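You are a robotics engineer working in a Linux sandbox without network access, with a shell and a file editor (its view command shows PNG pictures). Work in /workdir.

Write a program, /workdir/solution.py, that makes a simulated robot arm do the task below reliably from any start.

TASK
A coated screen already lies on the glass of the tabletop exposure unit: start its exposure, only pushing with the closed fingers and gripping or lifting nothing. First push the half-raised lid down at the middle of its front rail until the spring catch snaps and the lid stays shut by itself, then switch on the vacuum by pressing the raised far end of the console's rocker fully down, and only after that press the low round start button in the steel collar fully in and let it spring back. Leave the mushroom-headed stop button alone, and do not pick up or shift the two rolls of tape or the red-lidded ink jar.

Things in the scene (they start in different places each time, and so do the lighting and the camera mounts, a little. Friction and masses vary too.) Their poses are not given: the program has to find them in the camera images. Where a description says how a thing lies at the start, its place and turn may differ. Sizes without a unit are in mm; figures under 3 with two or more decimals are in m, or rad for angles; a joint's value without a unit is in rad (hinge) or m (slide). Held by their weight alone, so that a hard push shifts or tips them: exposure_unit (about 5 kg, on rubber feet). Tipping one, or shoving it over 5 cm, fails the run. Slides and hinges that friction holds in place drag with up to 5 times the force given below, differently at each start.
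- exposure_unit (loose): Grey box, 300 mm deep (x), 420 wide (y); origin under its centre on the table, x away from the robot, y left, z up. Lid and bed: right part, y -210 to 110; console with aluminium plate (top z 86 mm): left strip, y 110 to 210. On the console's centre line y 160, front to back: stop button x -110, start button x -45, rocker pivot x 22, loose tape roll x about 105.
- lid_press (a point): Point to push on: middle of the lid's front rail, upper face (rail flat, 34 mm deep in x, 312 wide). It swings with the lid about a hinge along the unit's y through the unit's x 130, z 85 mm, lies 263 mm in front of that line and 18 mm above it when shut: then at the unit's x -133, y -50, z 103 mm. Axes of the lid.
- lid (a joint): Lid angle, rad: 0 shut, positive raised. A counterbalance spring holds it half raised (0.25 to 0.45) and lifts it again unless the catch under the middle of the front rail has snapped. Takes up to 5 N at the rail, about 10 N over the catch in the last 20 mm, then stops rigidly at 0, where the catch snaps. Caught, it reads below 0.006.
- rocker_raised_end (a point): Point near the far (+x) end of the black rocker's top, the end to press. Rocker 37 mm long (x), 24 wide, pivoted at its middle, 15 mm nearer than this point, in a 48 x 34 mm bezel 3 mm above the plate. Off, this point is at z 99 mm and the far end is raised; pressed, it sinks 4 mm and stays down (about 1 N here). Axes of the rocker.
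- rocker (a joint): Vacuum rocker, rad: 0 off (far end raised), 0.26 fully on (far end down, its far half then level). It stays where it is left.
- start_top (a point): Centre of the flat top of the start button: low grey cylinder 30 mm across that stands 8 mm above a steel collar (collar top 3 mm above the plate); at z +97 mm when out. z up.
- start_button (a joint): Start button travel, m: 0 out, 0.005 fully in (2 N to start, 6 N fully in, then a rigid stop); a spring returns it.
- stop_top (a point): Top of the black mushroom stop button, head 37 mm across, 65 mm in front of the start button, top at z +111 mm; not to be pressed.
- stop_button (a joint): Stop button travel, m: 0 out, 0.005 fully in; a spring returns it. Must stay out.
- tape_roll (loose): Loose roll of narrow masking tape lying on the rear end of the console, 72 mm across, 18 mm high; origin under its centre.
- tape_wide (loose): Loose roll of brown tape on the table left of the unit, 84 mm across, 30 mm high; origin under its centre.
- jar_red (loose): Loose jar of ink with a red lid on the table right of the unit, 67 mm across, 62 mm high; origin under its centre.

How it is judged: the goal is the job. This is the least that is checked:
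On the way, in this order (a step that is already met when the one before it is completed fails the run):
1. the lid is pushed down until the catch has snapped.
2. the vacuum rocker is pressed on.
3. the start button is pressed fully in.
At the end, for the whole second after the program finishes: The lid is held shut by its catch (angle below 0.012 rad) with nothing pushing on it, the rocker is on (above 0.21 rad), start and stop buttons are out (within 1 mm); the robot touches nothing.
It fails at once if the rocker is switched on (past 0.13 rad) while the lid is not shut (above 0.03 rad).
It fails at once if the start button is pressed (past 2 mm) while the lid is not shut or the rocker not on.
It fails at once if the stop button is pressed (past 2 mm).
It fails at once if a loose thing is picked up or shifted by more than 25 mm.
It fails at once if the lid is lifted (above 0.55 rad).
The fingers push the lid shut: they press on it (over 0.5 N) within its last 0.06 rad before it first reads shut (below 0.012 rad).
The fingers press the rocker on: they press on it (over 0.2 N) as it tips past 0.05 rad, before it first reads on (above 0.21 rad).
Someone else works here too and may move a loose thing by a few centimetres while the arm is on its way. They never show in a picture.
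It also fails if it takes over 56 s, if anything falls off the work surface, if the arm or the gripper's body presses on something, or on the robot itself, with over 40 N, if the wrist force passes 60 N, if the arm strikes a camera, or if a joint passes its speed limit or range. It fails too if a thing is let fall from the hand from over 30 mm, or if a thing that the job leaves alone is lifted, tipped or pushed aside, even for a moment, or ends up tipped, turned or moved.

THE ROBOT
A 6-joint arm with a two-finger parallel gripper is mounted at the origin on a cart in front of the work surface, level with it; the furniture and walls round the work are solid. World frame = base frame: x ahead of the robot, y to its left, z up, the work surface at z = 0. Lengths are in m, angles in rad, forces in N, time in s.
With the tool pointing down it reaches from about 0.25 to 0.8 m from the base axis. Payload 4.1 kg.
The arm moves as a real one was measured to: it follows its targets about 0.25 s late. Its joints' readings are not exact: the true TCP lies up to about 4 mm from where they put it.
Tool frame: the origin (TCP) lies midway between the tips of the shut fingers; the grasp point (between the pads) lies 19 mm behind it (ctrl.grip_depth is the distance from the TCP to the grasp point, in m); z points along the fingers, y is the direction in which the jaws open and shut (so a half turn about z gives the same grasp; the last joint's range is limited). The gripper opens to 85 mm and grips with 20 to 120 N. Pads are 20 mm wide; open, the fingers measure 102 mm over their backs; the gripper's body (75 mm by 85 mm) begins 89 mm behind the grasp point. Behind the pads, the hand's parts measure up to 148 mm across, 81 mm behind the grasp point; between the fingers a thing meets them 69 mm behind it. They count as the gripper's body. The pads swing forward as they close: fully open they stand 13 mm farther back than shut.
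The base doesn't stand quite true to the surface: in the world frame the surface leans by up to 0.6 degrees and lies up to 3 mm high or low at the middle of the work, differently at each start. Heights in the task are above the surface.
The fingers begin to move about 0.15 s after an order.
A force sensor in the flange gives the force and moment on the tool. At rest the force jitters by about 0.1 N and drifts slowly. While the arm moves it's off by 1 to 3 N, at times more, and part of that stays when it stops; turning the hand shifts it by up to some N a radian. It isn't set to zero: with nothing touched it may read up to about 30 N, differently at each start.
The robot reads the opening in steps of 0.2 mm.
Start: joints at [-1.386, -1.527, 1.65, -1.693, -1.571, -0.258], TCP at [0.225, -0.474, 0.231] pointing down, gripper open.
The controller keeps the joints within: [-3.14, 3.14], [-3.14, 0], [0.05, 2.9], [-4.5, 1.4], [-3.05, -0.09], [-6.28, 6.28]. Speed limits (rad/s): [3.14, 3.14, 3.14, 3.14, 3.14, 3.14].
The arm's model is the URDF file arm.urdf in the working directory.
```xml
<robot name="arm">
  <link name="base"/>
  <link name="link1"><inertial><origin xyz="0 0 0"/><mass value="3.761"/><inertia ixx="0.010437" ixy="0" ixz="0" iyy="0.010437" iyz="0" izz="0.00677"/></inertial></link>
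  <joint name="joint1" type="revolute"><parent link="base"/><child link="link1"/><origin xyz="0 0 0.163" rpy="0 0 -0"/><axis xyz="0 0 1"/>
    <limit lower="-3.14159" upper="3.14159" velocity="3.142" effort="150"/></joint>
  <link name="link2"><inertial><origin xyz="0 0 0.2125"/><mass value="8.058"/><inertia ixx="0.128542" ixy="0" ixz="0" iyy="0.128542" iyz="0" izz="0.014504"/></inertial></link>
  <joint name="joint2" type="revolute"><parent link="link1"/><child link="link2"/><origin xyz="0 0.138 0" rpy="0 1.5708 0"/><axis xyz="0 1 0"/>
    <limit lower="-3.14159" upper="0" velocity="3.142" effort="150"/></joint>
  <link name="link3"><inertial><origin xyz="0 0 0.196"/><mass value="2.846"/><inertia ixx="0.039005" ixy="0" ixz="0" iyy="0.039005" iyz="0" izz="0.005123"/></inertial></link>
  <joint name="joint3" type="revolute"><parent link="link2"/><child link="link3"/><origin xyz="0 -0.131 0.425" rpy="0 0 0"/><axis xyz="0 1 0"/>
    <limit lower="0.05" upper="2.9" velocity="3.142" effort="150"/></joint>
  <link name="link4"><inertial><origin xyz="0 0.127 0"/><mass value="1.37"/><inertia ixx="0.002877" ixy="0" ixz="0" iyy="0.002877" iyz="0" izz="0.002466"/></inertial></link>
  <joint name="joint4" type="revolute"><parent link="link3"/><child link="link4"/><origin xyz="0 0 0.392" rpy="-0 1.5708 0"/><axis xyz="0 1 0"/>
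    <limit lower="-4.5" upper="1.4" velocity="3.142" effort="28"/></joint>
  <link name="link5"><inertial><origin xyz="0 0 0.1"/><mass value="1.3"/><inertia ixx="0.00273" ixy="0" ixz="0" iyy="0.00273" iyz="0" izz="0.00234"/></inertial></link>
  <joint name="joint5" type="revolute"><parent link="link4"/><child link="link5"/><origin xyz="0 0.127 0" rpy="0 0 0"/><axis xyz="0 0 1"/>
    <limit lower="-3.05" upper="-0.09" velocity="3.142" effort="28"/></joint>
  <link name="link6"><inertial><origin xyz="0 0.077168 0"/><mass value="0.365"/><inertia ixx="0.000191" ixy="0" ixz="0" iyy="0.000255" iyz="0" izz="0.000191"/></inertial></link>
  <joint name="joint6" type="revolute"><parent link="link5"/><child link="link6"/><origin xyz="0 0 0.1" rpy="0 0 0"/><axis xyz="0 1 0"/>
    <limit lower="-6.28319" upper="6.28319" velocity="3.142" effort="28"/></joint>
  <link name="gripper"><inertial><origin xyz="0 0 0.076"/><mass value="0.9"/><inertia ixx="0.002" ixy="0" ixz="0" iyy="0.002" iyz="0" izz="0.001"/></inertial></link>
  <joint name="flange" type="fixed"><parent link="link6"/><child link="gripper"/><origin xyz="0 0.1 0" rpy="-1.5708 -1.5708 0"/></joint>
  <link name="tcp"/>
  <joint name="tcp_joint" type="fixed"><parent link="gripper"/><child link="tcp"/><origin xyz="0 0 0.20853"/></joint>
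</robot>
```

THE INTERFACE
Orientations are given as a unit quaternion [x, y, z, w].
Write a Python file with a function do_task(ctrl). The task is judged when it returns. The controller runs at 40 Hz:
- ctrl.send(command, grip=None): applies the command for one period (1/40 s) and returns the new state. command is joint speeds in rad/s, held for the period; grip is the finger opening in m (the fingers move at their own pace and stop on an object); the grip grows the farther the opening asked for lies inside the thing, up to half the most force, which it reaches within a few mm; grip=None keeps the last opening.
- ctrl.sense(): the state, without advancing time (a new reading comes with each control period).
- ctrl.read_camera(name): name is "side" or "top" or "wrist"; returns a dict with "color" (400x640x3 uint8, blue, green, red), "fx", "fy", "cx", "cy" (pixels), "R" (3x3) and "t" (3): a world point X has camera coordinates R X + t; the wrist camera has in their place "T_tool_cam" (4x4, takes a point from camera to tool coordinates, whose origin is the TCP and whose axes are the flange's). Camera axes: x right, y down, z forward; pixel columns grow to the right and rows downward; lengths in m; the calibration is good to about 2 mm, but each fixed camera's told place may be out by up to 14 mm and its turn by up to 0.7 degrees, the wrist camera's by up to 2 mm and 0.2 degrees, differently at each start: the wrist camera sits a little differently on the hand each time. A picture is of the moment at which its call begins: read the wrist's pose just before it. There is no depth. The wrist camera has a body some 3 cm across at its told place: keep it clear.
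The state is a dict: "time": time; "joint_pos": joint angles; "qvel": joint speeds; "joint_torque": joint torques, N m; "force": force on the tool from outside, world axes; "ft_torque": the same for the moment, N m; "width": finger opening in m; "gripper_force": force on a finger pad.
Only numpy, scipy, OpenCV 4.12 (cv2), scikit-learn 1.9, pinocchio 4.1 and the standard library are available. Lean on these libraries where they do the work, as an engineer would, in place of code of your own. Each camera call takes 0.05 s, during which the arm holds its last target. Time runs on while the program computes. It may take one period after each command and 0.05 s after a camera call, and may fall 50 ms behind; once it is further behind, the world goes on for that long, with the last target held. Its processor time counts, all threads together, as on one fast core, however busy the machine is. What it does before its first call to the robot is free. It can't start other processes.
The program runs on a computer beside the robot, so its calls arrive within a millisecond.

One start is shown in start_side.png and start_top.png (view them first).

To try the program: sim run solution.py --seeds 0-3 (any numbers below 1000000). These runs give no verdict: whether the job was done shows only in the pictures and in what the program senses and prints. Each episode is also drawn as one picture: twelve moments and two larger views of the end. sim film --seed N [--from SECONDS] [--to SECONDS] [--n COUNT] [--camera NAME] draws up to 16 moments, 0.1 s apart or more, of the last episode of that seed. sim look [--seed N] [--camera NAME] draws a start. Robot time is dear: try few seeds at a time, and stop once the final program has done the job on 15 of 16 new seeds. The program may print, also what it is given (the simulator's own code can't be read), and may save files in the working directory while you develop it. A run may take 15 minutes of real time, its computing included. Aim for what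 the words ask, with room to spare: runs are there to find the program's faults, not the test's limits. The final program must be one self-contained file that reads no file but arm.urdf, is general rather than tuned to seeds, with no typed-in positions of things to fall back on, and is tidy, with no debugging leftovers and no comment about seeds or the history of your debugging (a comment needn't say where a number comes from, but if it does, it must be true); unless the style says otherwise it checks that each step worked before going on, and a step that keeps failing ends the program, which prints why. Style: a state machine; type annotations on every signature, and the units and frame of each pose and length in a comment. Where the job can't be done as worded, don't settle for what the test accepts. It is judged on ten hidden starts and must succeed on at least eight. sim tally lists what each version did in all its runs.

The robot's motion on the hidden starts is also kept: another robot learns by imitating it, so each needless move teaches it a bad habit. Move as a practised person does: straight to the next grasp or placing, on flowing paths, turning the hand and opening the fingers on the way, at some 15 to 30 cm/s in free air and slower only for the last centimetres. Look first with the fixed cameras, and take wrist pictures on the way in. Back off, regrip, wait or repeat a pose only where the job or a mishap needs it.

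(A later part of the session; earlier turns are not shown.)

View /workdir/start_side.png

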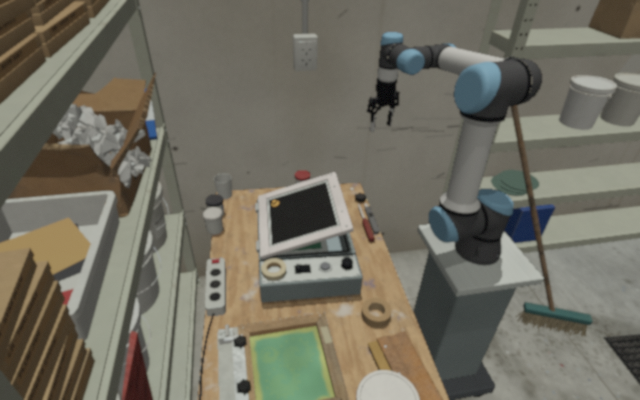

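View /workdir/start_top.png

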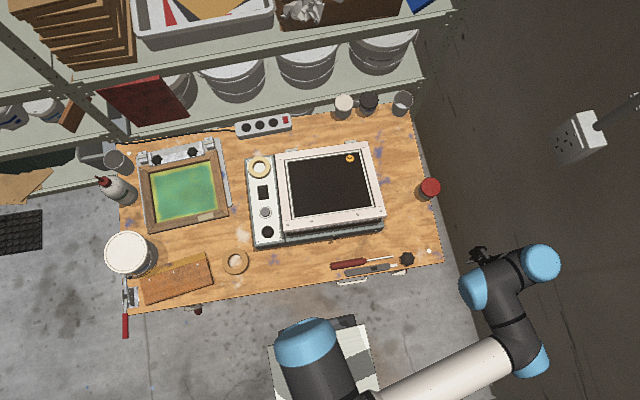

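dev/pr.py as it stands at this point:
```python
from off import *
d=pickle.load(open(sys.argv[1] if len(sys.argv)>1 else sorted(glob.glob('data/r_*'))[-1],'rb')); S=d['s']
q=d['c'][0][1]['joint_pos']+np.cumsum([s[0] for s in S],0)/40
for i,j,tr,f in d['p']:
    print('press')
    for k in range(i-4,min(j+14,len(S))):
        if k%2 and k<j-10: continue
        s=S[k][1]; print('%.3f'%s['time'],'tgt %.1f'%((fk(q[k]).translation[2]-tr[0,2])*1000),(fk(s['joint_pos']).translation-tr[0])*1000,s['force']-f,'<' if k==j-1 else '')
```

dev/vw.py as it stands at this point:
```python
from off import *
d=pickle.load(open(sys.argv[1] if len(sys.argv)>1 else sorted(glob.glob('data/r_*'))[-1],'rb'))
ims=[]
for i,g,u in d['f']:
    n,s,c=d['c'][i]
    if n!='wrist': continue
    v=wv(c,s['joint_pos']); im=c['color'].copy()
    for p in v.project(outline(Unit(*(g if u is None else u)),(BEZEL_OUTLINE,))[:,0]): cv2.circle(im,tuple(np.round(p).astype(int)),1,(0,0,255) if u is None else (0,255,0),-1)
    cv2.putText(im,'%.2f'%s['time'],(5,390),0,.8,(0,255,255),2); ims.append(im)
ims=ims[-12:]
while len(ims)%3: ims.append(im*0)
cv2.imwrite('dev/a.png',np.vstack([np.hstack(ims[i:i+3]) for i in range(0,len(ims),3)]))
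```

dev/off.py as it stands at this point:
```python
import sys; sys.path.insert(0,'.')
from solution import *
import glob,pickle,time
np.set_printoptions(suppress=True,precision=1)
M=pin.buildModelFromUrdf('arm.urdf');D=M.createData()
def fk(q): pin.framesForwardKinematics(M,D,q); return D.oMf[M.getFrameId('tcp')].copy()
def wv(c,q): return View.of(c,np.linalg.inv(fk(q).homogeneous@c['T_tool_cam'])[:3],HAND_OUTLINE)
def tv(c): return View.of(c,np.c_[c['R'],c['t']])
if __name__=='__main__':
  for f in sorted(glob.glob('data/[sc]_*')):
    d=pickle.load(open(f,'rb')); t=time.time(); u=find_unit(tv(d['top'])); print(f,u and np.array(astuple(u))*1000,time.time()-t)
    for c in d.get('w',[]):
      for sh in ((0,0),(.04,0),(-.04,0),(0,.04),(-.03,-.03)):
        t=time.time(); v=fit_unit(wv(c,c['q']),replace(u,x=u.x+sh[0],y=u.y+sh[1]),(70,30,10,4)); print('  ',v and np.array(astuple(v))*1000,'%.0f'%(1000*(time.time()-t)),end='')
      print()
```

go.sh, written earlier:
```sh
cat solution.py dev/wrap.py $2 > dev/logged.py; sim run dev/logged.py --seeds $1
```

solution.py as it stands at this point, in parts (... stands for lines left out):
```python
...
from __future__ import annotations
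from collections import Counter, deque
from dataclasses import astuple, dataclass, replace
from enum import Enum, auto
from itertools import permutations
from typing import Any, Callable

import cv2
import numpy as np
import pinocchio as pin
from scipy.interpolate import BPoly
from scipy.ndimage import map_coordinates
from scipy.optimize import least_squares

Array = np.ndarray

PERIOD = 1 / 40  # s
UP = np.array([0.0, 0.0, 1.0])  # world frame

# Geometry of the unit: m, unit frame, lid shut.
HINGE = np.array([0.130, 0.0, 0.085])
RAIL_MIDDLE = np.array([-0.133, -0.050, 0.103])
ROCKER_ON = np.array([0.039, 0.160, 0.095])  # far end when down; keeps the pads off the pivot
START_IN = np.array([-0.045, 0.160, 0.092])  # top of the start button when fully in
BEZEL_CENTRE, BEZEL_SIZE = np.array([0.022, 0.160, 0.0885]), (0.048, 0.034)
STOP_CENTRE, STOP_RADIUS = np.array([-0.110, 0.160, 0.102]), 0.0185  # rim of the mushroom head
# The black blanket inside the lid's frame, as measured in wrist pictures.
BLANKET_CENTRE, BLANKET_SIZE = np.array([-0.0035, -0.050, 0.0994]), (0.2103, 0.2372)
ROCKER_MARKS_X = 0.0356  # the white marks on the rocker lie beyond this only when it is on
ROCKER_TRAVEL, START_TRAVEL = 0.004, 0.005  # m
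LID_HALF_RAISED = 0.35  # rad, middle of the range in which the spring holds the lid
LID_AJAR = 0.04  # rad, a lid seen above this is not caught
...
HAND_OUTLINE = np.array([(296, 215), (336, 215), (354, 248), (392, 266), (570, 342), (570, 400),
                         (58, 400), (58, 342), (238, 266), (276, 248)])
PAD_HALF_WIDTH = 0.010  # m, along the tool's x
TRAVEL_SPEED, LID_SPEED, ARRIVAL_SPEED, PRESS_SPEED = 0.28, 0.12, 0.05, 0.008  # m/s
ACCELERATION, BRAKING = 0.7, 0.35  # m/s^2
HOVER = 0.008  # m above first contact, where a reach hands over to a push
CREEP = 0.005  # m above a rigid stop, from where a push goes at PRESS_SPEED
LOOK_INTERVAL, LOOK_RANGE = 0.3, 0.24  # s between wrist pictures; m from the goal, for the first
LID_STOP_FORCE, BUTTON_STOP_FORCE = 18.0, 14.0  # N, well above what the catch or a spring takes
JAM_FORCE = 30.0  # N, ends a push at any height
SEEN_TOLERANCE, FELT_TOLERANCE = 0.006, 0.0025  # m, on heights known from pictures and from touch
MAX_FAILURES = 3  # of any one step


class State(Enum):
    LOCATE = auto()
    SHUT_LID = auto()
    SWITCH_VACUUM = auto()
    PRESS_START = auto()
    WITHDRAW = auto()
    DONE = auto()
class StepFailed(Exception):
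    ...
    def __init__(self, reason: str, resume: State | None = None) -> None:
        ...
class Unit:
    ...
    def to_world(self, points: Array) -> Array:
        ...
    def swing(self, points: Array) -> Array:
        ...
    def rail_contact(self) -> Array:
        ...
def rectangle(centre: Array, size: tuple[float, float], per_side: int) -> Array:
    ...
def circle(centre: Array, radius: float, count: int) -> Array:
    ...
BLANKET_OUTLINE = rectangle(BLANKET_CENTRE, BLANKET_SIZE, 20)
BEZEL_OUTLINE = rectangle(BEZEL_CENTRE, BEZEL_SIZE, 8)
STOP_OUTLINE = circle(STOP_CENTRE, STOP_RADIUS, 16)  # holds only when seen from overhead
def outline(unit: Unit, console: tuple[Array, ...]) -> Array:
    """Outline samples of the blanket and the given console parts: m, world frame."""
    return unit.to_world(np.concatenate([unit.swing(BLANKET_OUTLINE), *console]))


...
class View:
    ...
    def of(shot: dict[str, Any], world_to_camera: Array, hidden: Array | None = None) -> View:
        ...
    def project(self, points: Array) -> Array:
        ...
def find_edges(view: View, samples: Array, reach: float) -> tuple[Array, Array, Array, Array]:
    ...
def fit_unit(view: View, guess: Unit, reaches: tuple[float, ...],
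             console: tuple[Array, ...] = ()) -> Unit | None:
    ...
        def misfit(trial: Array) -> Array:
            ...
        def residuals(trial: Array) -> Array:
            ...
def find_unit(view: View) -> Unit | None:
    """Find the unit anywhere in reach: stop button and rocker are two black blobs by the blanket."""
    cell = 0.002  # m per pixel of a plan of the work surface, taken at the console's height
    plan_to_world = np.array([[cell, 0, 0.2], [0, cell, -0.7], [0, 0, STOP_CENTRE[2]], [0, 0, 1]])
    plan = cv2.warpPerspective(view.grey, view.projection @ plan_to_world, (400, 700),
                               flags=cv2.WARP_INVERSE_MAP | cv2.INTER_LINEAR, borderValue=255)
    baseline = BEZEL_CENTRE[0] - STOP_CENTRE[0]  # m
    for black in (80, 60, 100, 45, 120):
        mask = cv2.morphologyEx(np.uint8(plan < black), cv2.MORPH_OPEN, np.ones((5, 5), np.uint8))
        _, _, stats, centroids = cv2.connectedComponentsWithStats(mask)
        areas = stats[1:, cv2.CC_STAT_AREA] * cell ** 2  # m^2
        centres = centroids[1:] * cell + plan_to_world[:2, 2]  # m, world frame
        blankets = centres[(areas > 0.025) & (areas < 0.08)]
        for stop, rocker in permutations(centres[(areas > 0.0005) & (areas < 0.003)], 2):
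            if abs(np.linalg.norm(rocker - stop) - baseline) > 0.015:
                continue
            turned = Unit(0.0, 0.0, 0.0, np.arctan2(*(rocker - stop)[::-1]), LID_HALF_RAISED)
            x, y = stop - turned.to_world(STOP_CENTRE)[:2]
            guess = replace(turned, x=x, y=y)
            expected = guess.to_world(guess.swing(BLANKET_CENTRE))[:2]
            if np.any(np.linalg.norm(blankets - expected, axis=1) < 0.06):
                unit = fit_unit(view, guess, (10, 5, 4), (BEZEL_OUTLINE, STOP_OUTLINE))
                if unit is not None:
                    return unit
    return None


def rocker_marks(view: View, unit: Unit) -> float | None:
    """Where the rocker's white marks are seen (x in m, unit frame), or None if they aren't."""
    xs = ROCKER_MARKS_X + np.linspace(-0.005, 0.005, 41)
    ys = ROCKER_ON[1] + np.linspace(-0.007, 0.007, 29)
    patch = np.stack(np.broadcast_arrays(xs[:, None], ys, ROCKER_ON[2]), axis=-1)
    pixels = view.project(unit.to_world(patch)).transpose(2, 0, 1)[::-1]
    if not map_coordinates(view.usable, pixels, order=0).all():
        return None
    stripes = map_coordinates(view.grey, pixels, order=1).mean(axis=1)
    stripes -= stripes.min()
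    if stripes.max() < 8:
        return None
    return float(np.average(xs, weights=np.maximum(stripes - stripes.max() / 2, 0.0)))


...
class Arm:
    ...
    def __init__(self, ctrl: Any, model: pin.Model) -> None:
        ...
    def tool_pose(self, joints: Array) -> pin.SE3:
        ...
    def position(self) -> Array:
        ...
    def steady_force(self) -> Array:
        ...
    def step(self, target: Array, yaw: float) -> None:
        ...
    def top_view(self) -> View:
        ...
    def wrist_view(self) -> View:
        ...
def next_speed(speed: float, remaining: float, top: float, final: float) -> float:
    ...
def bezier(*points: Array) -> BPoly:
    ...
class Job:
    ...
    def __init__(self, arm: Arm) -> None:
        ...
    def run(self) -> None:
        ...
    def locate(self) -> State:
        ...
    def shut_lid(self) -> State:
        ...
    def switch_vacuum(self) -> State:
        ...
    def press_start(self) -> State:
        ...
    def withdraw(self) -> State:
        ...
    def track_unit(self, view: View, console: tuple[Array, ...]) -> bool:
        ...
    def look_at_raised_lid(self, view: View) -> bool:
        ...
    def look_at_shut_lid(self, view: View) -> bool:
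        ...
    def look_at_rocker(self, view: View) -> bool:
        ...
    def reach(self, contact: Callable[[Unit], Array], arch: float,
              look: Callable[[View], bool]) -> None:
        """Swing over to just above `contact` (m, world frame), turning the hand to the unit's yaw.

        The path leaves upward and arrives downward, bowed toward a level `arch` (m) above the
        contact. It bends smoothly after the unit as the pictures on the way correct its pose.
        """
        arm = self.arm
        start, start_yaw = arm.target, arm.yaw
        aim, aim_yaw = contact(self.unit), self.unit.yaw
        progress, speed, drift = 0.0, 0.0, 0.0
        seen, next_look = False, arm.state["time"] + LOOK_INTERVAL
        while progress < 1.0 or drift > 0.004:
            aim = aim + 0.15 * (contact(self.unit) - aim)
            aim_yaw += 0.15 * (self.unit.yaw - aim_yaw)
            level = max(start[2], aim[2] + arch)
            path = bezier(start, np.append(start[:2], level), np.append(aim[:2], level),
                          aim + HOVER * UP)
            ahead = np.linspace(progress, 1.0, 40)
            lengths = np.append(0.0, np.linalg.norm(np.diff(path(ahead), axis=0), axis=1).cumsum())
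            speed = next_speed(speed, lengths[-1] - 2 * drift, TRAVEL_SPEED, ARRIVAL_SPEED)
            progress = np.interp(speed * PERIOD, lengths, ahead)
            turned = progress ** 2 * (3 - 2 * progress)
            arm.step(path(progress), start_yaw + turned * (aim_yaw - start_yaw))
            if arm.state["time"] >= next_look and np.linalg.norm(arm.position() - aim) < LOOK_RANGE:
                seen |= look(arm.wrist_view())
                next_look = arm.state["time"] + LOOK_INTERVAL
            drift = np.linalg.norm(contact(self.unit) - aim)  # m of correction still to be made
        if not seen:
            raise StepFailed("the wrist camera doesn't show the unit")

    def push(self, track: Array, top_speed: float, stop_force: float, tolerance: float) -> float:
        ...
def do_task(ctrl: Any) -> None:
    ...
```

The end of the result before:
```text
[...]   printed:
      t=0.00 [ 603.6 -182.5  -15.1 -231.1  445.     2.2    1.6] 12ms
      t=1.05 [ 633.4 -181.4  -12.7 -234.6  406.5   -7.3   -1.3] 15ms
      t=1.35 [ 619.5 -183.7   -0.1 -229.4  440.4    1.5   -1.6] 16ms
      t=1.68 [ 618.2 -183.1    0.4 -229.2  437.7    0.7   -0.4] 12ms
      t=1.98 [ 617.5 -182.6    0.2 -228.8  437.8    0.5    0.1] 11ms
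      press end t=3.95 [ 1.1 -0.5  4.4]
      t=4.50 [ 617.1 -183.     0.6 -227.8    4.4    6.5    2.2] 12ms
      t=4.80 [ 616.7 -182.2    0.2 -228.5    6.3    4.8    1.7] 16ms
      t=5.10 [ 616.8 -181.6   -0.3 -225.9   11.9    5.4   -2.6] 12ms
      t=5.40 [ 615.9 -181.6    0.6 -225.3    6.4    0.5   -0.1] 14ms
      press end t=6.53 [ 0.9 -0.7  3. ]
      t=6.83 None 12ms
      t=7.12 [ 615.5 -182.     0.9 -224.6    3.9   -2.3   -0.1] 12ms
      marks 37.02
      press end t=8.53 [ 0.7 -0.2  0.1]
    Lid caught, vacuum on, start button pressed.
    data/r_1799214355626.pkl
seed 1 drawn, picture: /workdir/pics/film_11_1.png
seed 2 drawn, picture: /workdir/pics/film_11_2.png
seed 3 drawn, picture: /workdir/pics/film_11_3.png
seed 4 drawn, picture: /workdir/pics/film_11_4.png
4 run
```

```bash
cd /workdir; python dev/pr.py data/r_1799214354769.pkl | head -62; python dev/pr.py data/r_1799214355626.pkl | head -52 | tail -36; python dev/vw.py data/r_1799214354769.pkl; sim film --seed 3 --from 1.6 --to 9.6 --n 16 --camera wrist
```

View /workdir/dev/a.png

```text
press
2.075 tgt 90.0 [ 14.9 -18.9 105.1] [ 0.1  1.  -0.3] 
2.125 tgt 87.3 [ 16.9 -15.7 102. ] [ 0.5 -0.4  0.1] 
2.175 tgt 85.8 [ 18.4 -13.2  98.9] [ 0.   0.3 -1. ] 
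2.225 tgt 83.3 [ 19.5 -11.3  95.8] [ 0.9  0.6 -0.3] 
2.275 tgt 80.8 [20.3 -9.8 93.1] [ 1.4  0.3 -0.4] 
2.325 tgt 78.3 [20.7 -8.8 90.4] [ 1.  -0.2 -0.3] 
2.375 tgt 75.8 [21.  -8.  87.8] [ 0.6 -0.2 -0.2] 
2.425 tgt 72.9 [21.2 -7.5 85.3] [ 1.2 -0.8  0.1] 
2.475 tgt 68.2 [21.1 -7.1 82.7] [ 1.2 -0.7 -0.6] 
2.525 tgt 62.2 [20.8 -6.7 80.1] [ 0.2 -0.4  0.2] 
2.575 tgt 56.2 [20.2 -6.5 77.1] [-0.9 -0.4  2.1] 
2.625 tgt 50.2 [19.3 -6.1 73.4] [ 0.1 -0.1  1.5] 
2.675 tgt 44.2 [18.  -5.7 69.1] [-0.9 -0.1  1. ] 
2.725 tgt 38.2 [16.5 -5.2 64.3] [ 0.1 -0.5  2.2] 
2.775 tgt 32.2 [14.9 -4.7 59.1] [ 0.8 -1.3  3. ] 
2.825 tgt 26.2 [13.3 -4.3 53.7] [ 1.1 -0.7  2.5] 
2.875 tgt 20.4 [11.8 -3.8 48.2] [ 2.4 -2.8  1.8] 
2.925 tgt 15.4 [10.3 -3.4 42.5] [ 3.  -1.8  0.9] 
2.975 tgt 11.3 [ 8.8 -2.9 36.7] [ 3.7 -1.8  1.1] 
3.025 tgt 8.2 [ 7.4 -2.4 31.1] [ 3.7 -1.8  2. ] 
3.075 tgt 6.1 [ 6.1 -2.  25.9] [ 2.  -1.9  2.6] 
3.125 tgt 4.9 [ 4.9 -1.7 21.1] [ 2.6 -0.9  1.9] 
3.175 tgt 4.5 [ 4.  -1.4 17. ] [3.7 0.  2. ] 
3.225 tgt 4.1 [ 3.2 -1.1 13.7] [ 4.  -2.3  2.7] 
3.275 tgt 3.7 [ 2.6 -0.9 11.1] [ 4.8 -0.7  5.1] 
3.325 tgt 3.3 [ 2.4 -0.9  9.3] [ 5.3 -1.6  6.4] 
3.375 tgt 2.9 [ 2.2 -0.8  8. ] [ 5.6 -1.1  9.5] 
3.425 tgt 2.5 [ 2.1 -0.8  7. ] [ 6.5 -1.6  5.5] 
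3.475 tgt 2.1 [ 1.7 -0.7  5.8] [ 5.5 -1.1  4.1] 
3.525 tgt 1.7 [ 1.4 -0.6  4.9] [ 4.7 -1.8  3.3] 
3.575 tgt 1.3 [ 1.2 -0.5  4.3] [ 4.  -1.3  3.8] 
3.625 tgt 0.9 [ 1.1 -0.5  3.7] [ 4.3 -1.6  3.1] 
3.675 tgt 0.5 [ 1.  -0.5  3.2] [ 4.1 -1.7  3.1] 
3.725 tgt 0.1 [ 1.  -0.4  2.7] [ 4.3 -1.   3.4] 
3.775 tgt -0.3 [ 0.9 -0.4  2.2] [ 4.3 -1.1  3.2] 
3.825 tgt -0.7 [ 0.8 -0.4  1.8] [ 3.9 -1.1  2.8] 
3.875 tgt -1.1 [ 0.7 -0.3  1.3] [ 3.2 -1.1  2.3] 
3.925 tgt -1.5 [ 0.6 -0.3  0.9] [ 3.5 -0.4  2.6] 
3.975 tgt -1.9 [ 0.5 -0.3  0.4] [ 2.6 -0.7  2.1] 
4.025 tgt -2.3 [ 0.4 -0.2 -0.1] [ 2.2 -0.7  1.2] 
4.075 tgt -2.7 [ 0.2 -0.1 -0.6] [-0.1 -0.   0.3] 
4.100 tgt -2.9 [ 0.2 -0.1 -0.8] [-0.1  0.3  4.3] 
4.125 tgt -3.1 [ 0.2 -0.1 -1. ] [-0.4  0.3  4.5] 
4.150 tgt -3.3 [ 0.2 -0.1 -1.1] [-0.   0.2  4. ] 
4.175 tgt -3.5 [ 0.2 -0.1 -1.4] [-0.1  0.6  4.2] 
4.200 tgt -3.7 [ 0.2 -0.1 -1.5] [0.2 0.4 4.4] 
4.225 tgt -3.9 [ 0.1 -0.1 -1.7] [-0.7  1.1  6.5] 
4.250 tgt -4.1 [ 0.2 -0.2 -1.9] [-3.5  2.7 12.4] 
4.275 tgt -4.3 [ 0.2 -0.2 -1.9] [-4.7  3.2 16.4] 
4.300 tgt -4.5 [ 0.2 -0.2 -2. ] [-6.5  4.4 20.1] 
4.325 tgt -2.0 [ 0.2 -0.2 -2.1] [-8.5  4.9 23.2] <
4.350 tgt -1.5 [ 0.2 -0.3 -2.1] [-10.3   5.9  26.5] 
4.375 tgt -0.6 [ 0.2 -0.3 -2.2] [-10.6   6.1  28.5] 
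4.400 tgt 0.7 [ 0.2 -0.2 -2.1] [-9.6  5.8 25.7] 
4.425 tgt 2.4 [ 0.2 -0.2 -2. ] [-8.2  4.9 21.1] 
4.450 tgt 4.4 [ 0.2 -0.2 -1.9] [-6.   3.2 15. ] 
4.475 tgt 6.7 [ 0.2 -0.1 -1.8] [-2.6  1.6  7.1] 
4.500 tgt 9.1 [ 0.2 -0.  -1.5] [-0.7 -0.5  1.8] 
4.525 tgt 11.6 [ 0.2  0.  -1. ] [-0.6 -1.3  2.2] 
4.550 tgt 14.1 [ 0.4  0.1 -0.3] [ 0.2  0.1 -0.2] 
4.575 tgt 16.5 [0.6 0.4 0.6] [-0.3  0.1 -0.6] 
2.925 tgt 55.6 [25.4 -6.3 83.4] [ 0.6 -0.4  2.6] 
2.975 tgt 49.6 [23.1 -5.8 77.8] [ 1.9 -0.4  0.5] 
3.025 tgt 43.6 [20.9 -5.2 72. ] [ 1.4 -2.5  1.1] 
3.075 tgt 37.6 [18.6 -4.7 66.2] [ 3.1 -1.5  0.7] 
3.125 tgt 31.6 [16.5 -4.2 60.3] [ 2.9 -0.4  2. ] 
3.175 tgt 25.6 [14.4 -3.7 54.3] [ 3.5 -1.6  1.9] 
3.225 tgt 19.9 [12.5 -3.2 48.4] [ 4.9 -1.2  1.3] 
3.275 tgt 15.0 [10.7 -2.9 42.5] [ 4.7 -1.6  2.5] 
3.325 tgt 11.0 [ 9.  -2.5 36.6] [ 5.1 -2.4  3.3] 
3.375 tgt 8.0 [ 7.5 -2.1 30.9] [ 5.  -0.8  2.3] 
3.425 tgt 5.9 [ 6.2 -1.7 25.6] [ 6.3 -3.   1.5] 
3.475 tgt 4.9 [ 5.  -1.5 20.9] [ 4.5 -1.8  1.7] 
3.525 tgt 4.5 [ 4.1 -1.2 16.9] [ 5.6 -2.3  6. ] 
3.575 tgt 4.1 [ 3.7 -1.2 13.9] [ 7.5 -1.9  8.6] 
3.625 tgt 3.7 [ 3.  -1.  11.4] [ 4.7 -1.1  2.9] 
3.675 tgt 3.3 [ 2.3 -0.8  9.2] [ 4.3 -1.5  2.2] 
3.725 tgt 2.9 [ 1.9 -0.7  7.6] [ 3.7 -2.2  3.2] 
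3.750 tgt 2.7 [ 1.7 -0.6  7. ] [ 2.7 -1.4  2.2] 
3.775 tgt 2.5 [ 1.5 -0.5  6.4] [ 1.7 -0.8  1.5] 
3.800 tgt 2.3 [ 1.3 -0.4  5.8] [ 1.9 -1.1  1.7] 
3.825 tgt 2.1 [ 1.2 -0.4  5.3] [ 2.5 -0.9  3.8] 
3.850 tgt 1.9 [ 1.2 -0.4  5. ] [ 2.4 -0.9  3.7] 
3.875 tgt 1.7 [ 1.1 -0.4  4.7] [2.2 0.1 7.5] 
3.900 tgt 1.5 [ 1.2 -0.5  4.6] [-1.   1.7 14.2] 
3.925 tgt 1.3 [ 1.2 -0.5  4.4] [-2.2  2.7 18.1] 
3.950 tgt 4.4 [ 1.1 -0.5  4.4] [-3.6  3.4 21.6] <
3.975 tgt 4.9 [ 1.2 -0.5  4.3] [-4.6  3.9 25. ] 
4.000 tgt 5.8 [ 1.2 -0.5  4.3] [-4.6  4.2 25.6] 
4.025 tgt 7.1 [ 1.1 -0.6  4.4] [-3.5  3.5 22. ] 
4.050 tgt 8.7 [ 1.1 -0.5  4.5] [-1.   2.2 17. ] 
4.075 tgt 10.7 [ 1.1 -0.5  4.6] [ 1.   0.9 10.8] 
4.100 tgt 12.8 [ 1.1 -0.4  4.7] [ 3.6 -1.1  3.2] 
4.125 tgt 15.0 [ 1.  -0.2  4.9] [ 2.3 -1.3  0.6] 
4.150 tgt 17.3 [ 0.8 -0.1  5.3] [ 1.  -2.6  0.6] 
4.175 tgt 19.4 [0.9 0.1 6. ] [-0.5 -3.  -0.2] 
4.200 tgt 21.5 [1.1 0.4 6.9] [ 0.3 -1.5 -1.5] 
picture: /workdir/pics/part_0_3.png
```

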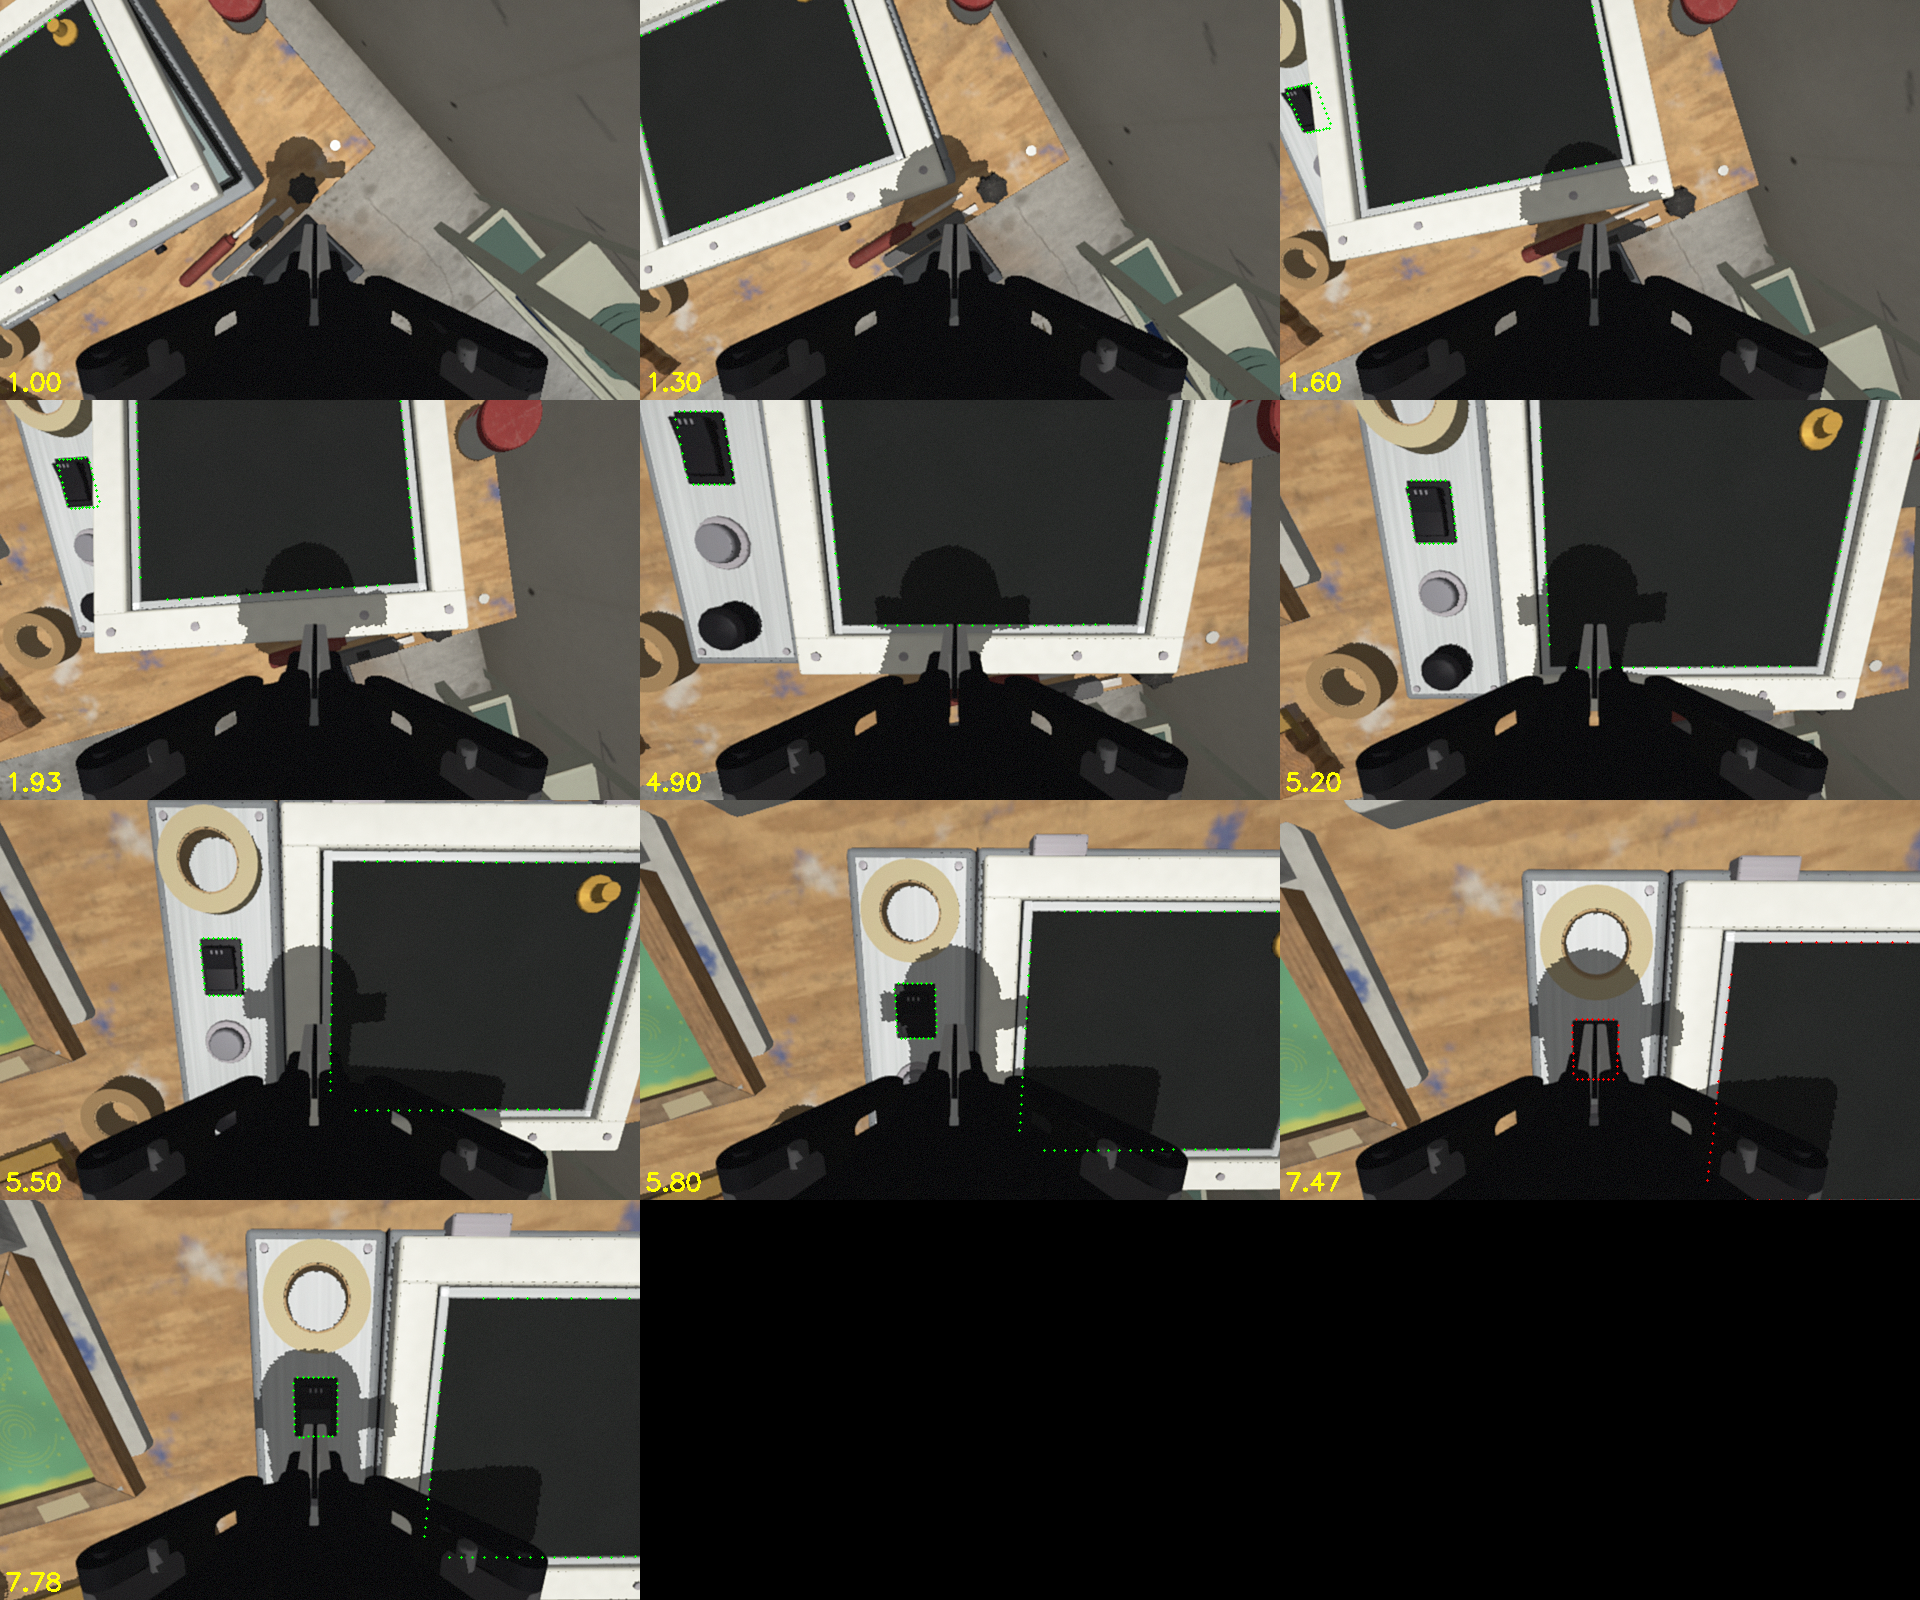

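```bash
cd /workdir; python - <<'E'
s=open('solution.py').read()
def rep(a,b):
    global s
    assert s.count(a)==1,a
    s=s.replace(a,b)
rep("import map_coordinates","import map_coordinates, white_tophat")
rep('''    stripes = map_coordinates(view.grey, pixels, order=1).mean(axis=1)
    stripes -= stripes.min()
    if stripes.max() < 8:
''','''    brightness = np.log(map_coordinates(view.grey, pixels, order=1) + 20)
    stripes = white_tophat(brightness, size=(1, 9)).mean(axis=1)  # keeps the marks, drops shadows
    if stripes.max() < 0.06:
''')
rep("    stripes = white","    stripes = white")
rep("= 0.006, 0.0025","= 0.008, 0.0025")
rep("ROCKER_ON = np.array([0.039,","ROCKER_ON = np.array([0.038,")
rep("                    return unit\n","                    return replace(unit, z=0.0)  # the table's height is better known than the camera's\n")
rep('''arm.state["time"] + LOOK_INTERVAL
        while''','''arm.state["time"] + 2 * LOOK_INTERVAL
        while''')
rep('''            if arm.state["time"] >= next_look and np.linalg.norm(arm.position() - aim) < LOOK_RANGE:
''','''            due = arm.state["time"] >= next_look or (progress >= 1.0 and not seen)
            if due and np.linalg.norm(arm.position() - aim) < LOOK_RANGE:
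''')
open('solution.py','w').write(s)
E
cat > dev/mk.py <<'E'
from off import *
import solution
wt=solution.white_tophat
def w2(*a,**k):
    r=wt(*a,**k); m=r.mean(1); print('   peak %.3f floor %.3f'%(m.max(),np.percentile(m,25)),end=' '); return r
solution.white_tophat=w2
for f in sys.argv[1:]:
  d=pickle.load(open(f,'rb')); tr=d['s'][d['p'][1][1]-1][1]['time']
  for i,g,u in d['f']:
    n,s,c=d['c'][i]
    if u is None or n!='wrist' or abs(u[4])>.04: continue
    U=Unit(*u); cam=(fk(s['joint_pos']).homogeneous@c['T_tool_cam'])[:3,3]-U.to_world(ROCKER_ON)
    if np.hypot(*cam[:2])<.07: m=rocker_marks(wv(c,s['joint_pos']),U); print('on ' if s['time']>tr else 'off',m and round(m*1000,2))
E
python dev/mk.py data/r_*
cat > dev/inj_move.py <<'E'

_fit2=fit_unit
_OFF=np.array([-.03,.027])
def fit_unit(view,guess,*a,**k):
    u=_fit2(view,guess,*a,**k); t=_LOG['c'][-1][1]['time']; n=len(_LOG['p'])
    tl=_LOG['s'][_LOG['p'][0][1]-1][1]['time'] if n else 0
    if u is not None and ((n==0 and t<1.6) or (n==1 and t<tl+1.0)): u=replace(u,x=u.x+_OFF[0],y=u.y+_OFF[1])
    return u
E
cat > dev/inj_fail.py <<'E'

_p2=Job.push; _n=[0]
def _p3(self,track,*a):
    _n[0]+=1
    if _n[0] in (1,3):   # stop short: above the catch, then above the rocker
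        arm=self.arm; z1=track[0,2]+(.022 if _n[0]==1 else .011)
        while arm.target[2]>z1:
            z=arm.target[2]-.0015; arm.step(np.r_[[np.interp(z,track[:,2],track[:,i]) for i in (0,1)],z],arm.yaw)
        for _ in range(16): arm.step(arm.target,arm.yaw)
        print('  injected short push'); return track[0,2]
    return _p2(self,track,*a)
Job.push=_p3
E
sh dev/go.sh 5 dev/inj_move.py; sh dev/go.sh 6 dev/inj_fail.py
```

```text
   peak 0.263 floor 0.005 on  36.95
   peak 0.267 floor 0.003 on  37.08
   peak 0.243 floor 0.019 off 34.23
   peak 0.220 floor 0.018 on  37.07
   peak 0.200 floor 0.006 off 34.34
   peak 0.186 floor 0.006 on  36.84
   peak 0.168 floor 0.005 off 34.59
   peak 0.180 floor 0.003 on  36.94
   peak 0.250 floor 0.032 off 34.26
   peak 0.251 floor 0.003 on  36.96
   peak 0.279 floor 0.003 on  37.23
seed 5: ran (11.45 s)
  peaks (forces smoothed over 0.04 s; joint_speed as a share of its limit): {'wrist_N': 26.35, 'joint_speed': 0.17}
  printed:
      t=0.00 [ 568.2 -133.6   -9.6   81.2  335.2    4.7    1.4] 8ms
      t=1.02 None 16ms
      t=1.32 [ 576.8 -133.9    0.1   77.   321.9    0.3   -0. ] 12ms
      t=1.62 [ 575.9 -132.5   -0.4   78.8  320.     0.     0.4] 12ms
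      t=1.93 [ 574.8 -131.4   -1.4   80.9  322.8    0.8    0.8] 12ms
      t=2.23 [ 574.3 -130.8   -2.    82.8  325.5    0.8    0.4] 12ms
      press end t=4.20 [ 0.5 -0.2  1.3]
      t=4.80 [ 573.7 -129.9   -1.7   81.    -1.8   12.     0.9] 12ms
      t=5.10 [ 572.6 -129.3   -2.1   80.4   -2.4   10.5    2.4] 16ms
      t=5.40 [ 572.4 -128.5   -2.6   81.9    4.6   14.1   -3.8] 16ms
      t=5.70 [ 571.6 -129.1   -1.3   82.4   -4.9    4.5   -1.4] 16ms
      t=6.00 [ 571.5 -128.9   -0.6   83.6   -8.8    2.3   -0.6] 12ms
      press end t=7.12 [ 0.9 -0.1  1.7]
      t=7.72 [ 571.2 -129.3   -0.8   83.3   -7.3    3.    -0.5] 12ms
      marks 36.76
      press end t=9.10 [ 0.5  0.  -0.3]
    Lid caught, vacuum on, start button pressed.
    data/r_1799214432248.pkl
seed 5 drawn, picture: /workdir/pics/film_12_5.png
1 run
seed 6: ran (16.52 s)
  peaks (forces smoothed over 0.04 s; joint_speed as a share of its limit): {'wrist_N': 25.59, 'joint_speed': 0.19}
  printed:
      t=0.00 [ 610.7 -109.7   -0.6 -286.4  266.6    0.6   -0.6] 12ms
      t=1.23 [ 614.1 -106.     2.2 -307.9  268.9   -1.4   -1.2] 12ms
      t=1.55 [ 612.  -105.6    3.2 -306.8  274.7    0.5   -0.7] 8ms
      t=1.85 [ 610.9 -104.9    2.7 -306.1  274.    -0.1    0.4] 12ms
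      t=2.15 [ 610.1 -104.4    2.1 -305.7  274.8    0.1    0.5] 8ms
      injected short push
      t=4.33 [ 609.3 -103.7    2.6 -306.4  152.5    8.8    2.7] 16ms
    SHUT_LID failed: the lid came up again.
      t=4.92 [ 608.3 -103.6    1.2 -305.5  273.     1.     1.2] 12ms
      t=5.22 [ 608.8 -103.9    1.1 -305.2  274.1    0.1    0.1] 12ms
      t=5.53 [ 609.3 -104.2    1.4 -305.1  273.9   -0.1   -0.3] 8ms
      press end t=7.28 [ 0.7 -0.3  2.6]
      t=7.88 [ 609.4 -103.9    2.7 -305.6    5.     8.9    3.3] 12ms
      t=8.18 [ 608.9 -103.2    2.3 -306.1    6.8    7.9    2.3] 12ms
      t=8.50 [ 608.9 -102.4    1.8 -303.8   12.7    9.8   -1.3] 12ms
      t=8.80 [ 608.3 -102.8    2.8 -302.8    7.1    1.5   -0.6] 16ms
      injected short push
      t=10.03 [ 607.8 -103.1    2.7 -302.3    5.7   -0.3   -0.7] 12ms
      marks 34.9
    SWITCH_VACUUM failed: the rocker is still off.
      t=10.62 [ 607.8 -103.1    2.4 -303.5    7.6    0.5   -1.3] 12ms
      t=10.93 [ 608.1 -102.7    3.  -301.8    5.5    0.1   -0.1] 12ms
      press end t=12.22 [ 1.  -0.2  0.3]
      t=12.82 [ 607.8 -103.1    2.7 -302.4    6.5   -0.    -0.5] 12ms
      marks 36.94
      press end t=14.18 [ 0.5 -0.1  0.4]
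    Lid caught, vacuum on, start button pressed.
    data/r_1799214461048.pkl
seed 6 drawn, picture: /workdir/pics/film_13_6.png
1 run
```

```bash
cd /workdir; cat > dev/sp.py <<'E'
from off import *
im=np.full((900,1400,3),255,np.uint8)
for k,f in enumerate(sys.argv[1:]):
    d=pickle.load(open(f,'rb')); t=np.array([s[1]['time'] for s in d['s']]); P=np.array([fk(s[1]['joint_pos']).translation for s in d['s']])
    v=np.linalg.norm(np.diff(P,axis=0),axis=1)/np.diff(t); col=[(200,0,0),(0,0,200)][k]
    pl=lambda x,y:cv2.polylines(im,[np.c_[x,y].astype(np.int32)],False,col,1,cv2.LINE_AA)
    pl(t[1:]*130,330-v*1000); pl(1000-(P[:,1]+.5)*1500+20,1000-P[:,2]*2000); pl(1400-(P[:,1]+.5)*600,900-(P[:,0]-.1)*600)
    print(v.max())
for y in (330,230,130,30): cv2.line(im,(0,y),(1400,y),(200,200,200))
cv2.imwrite('dev/a.png',im)
E
python dev/sp.py data/r_1799214359904.pkl data/r_1799214432248.pkl
```

View /workdir/dev/a.png

View /workdir/pics/film_13_6.png

View /workdir/pics/part_0_3.png

```text
0.27958221973450464
0.2775952078238289
```

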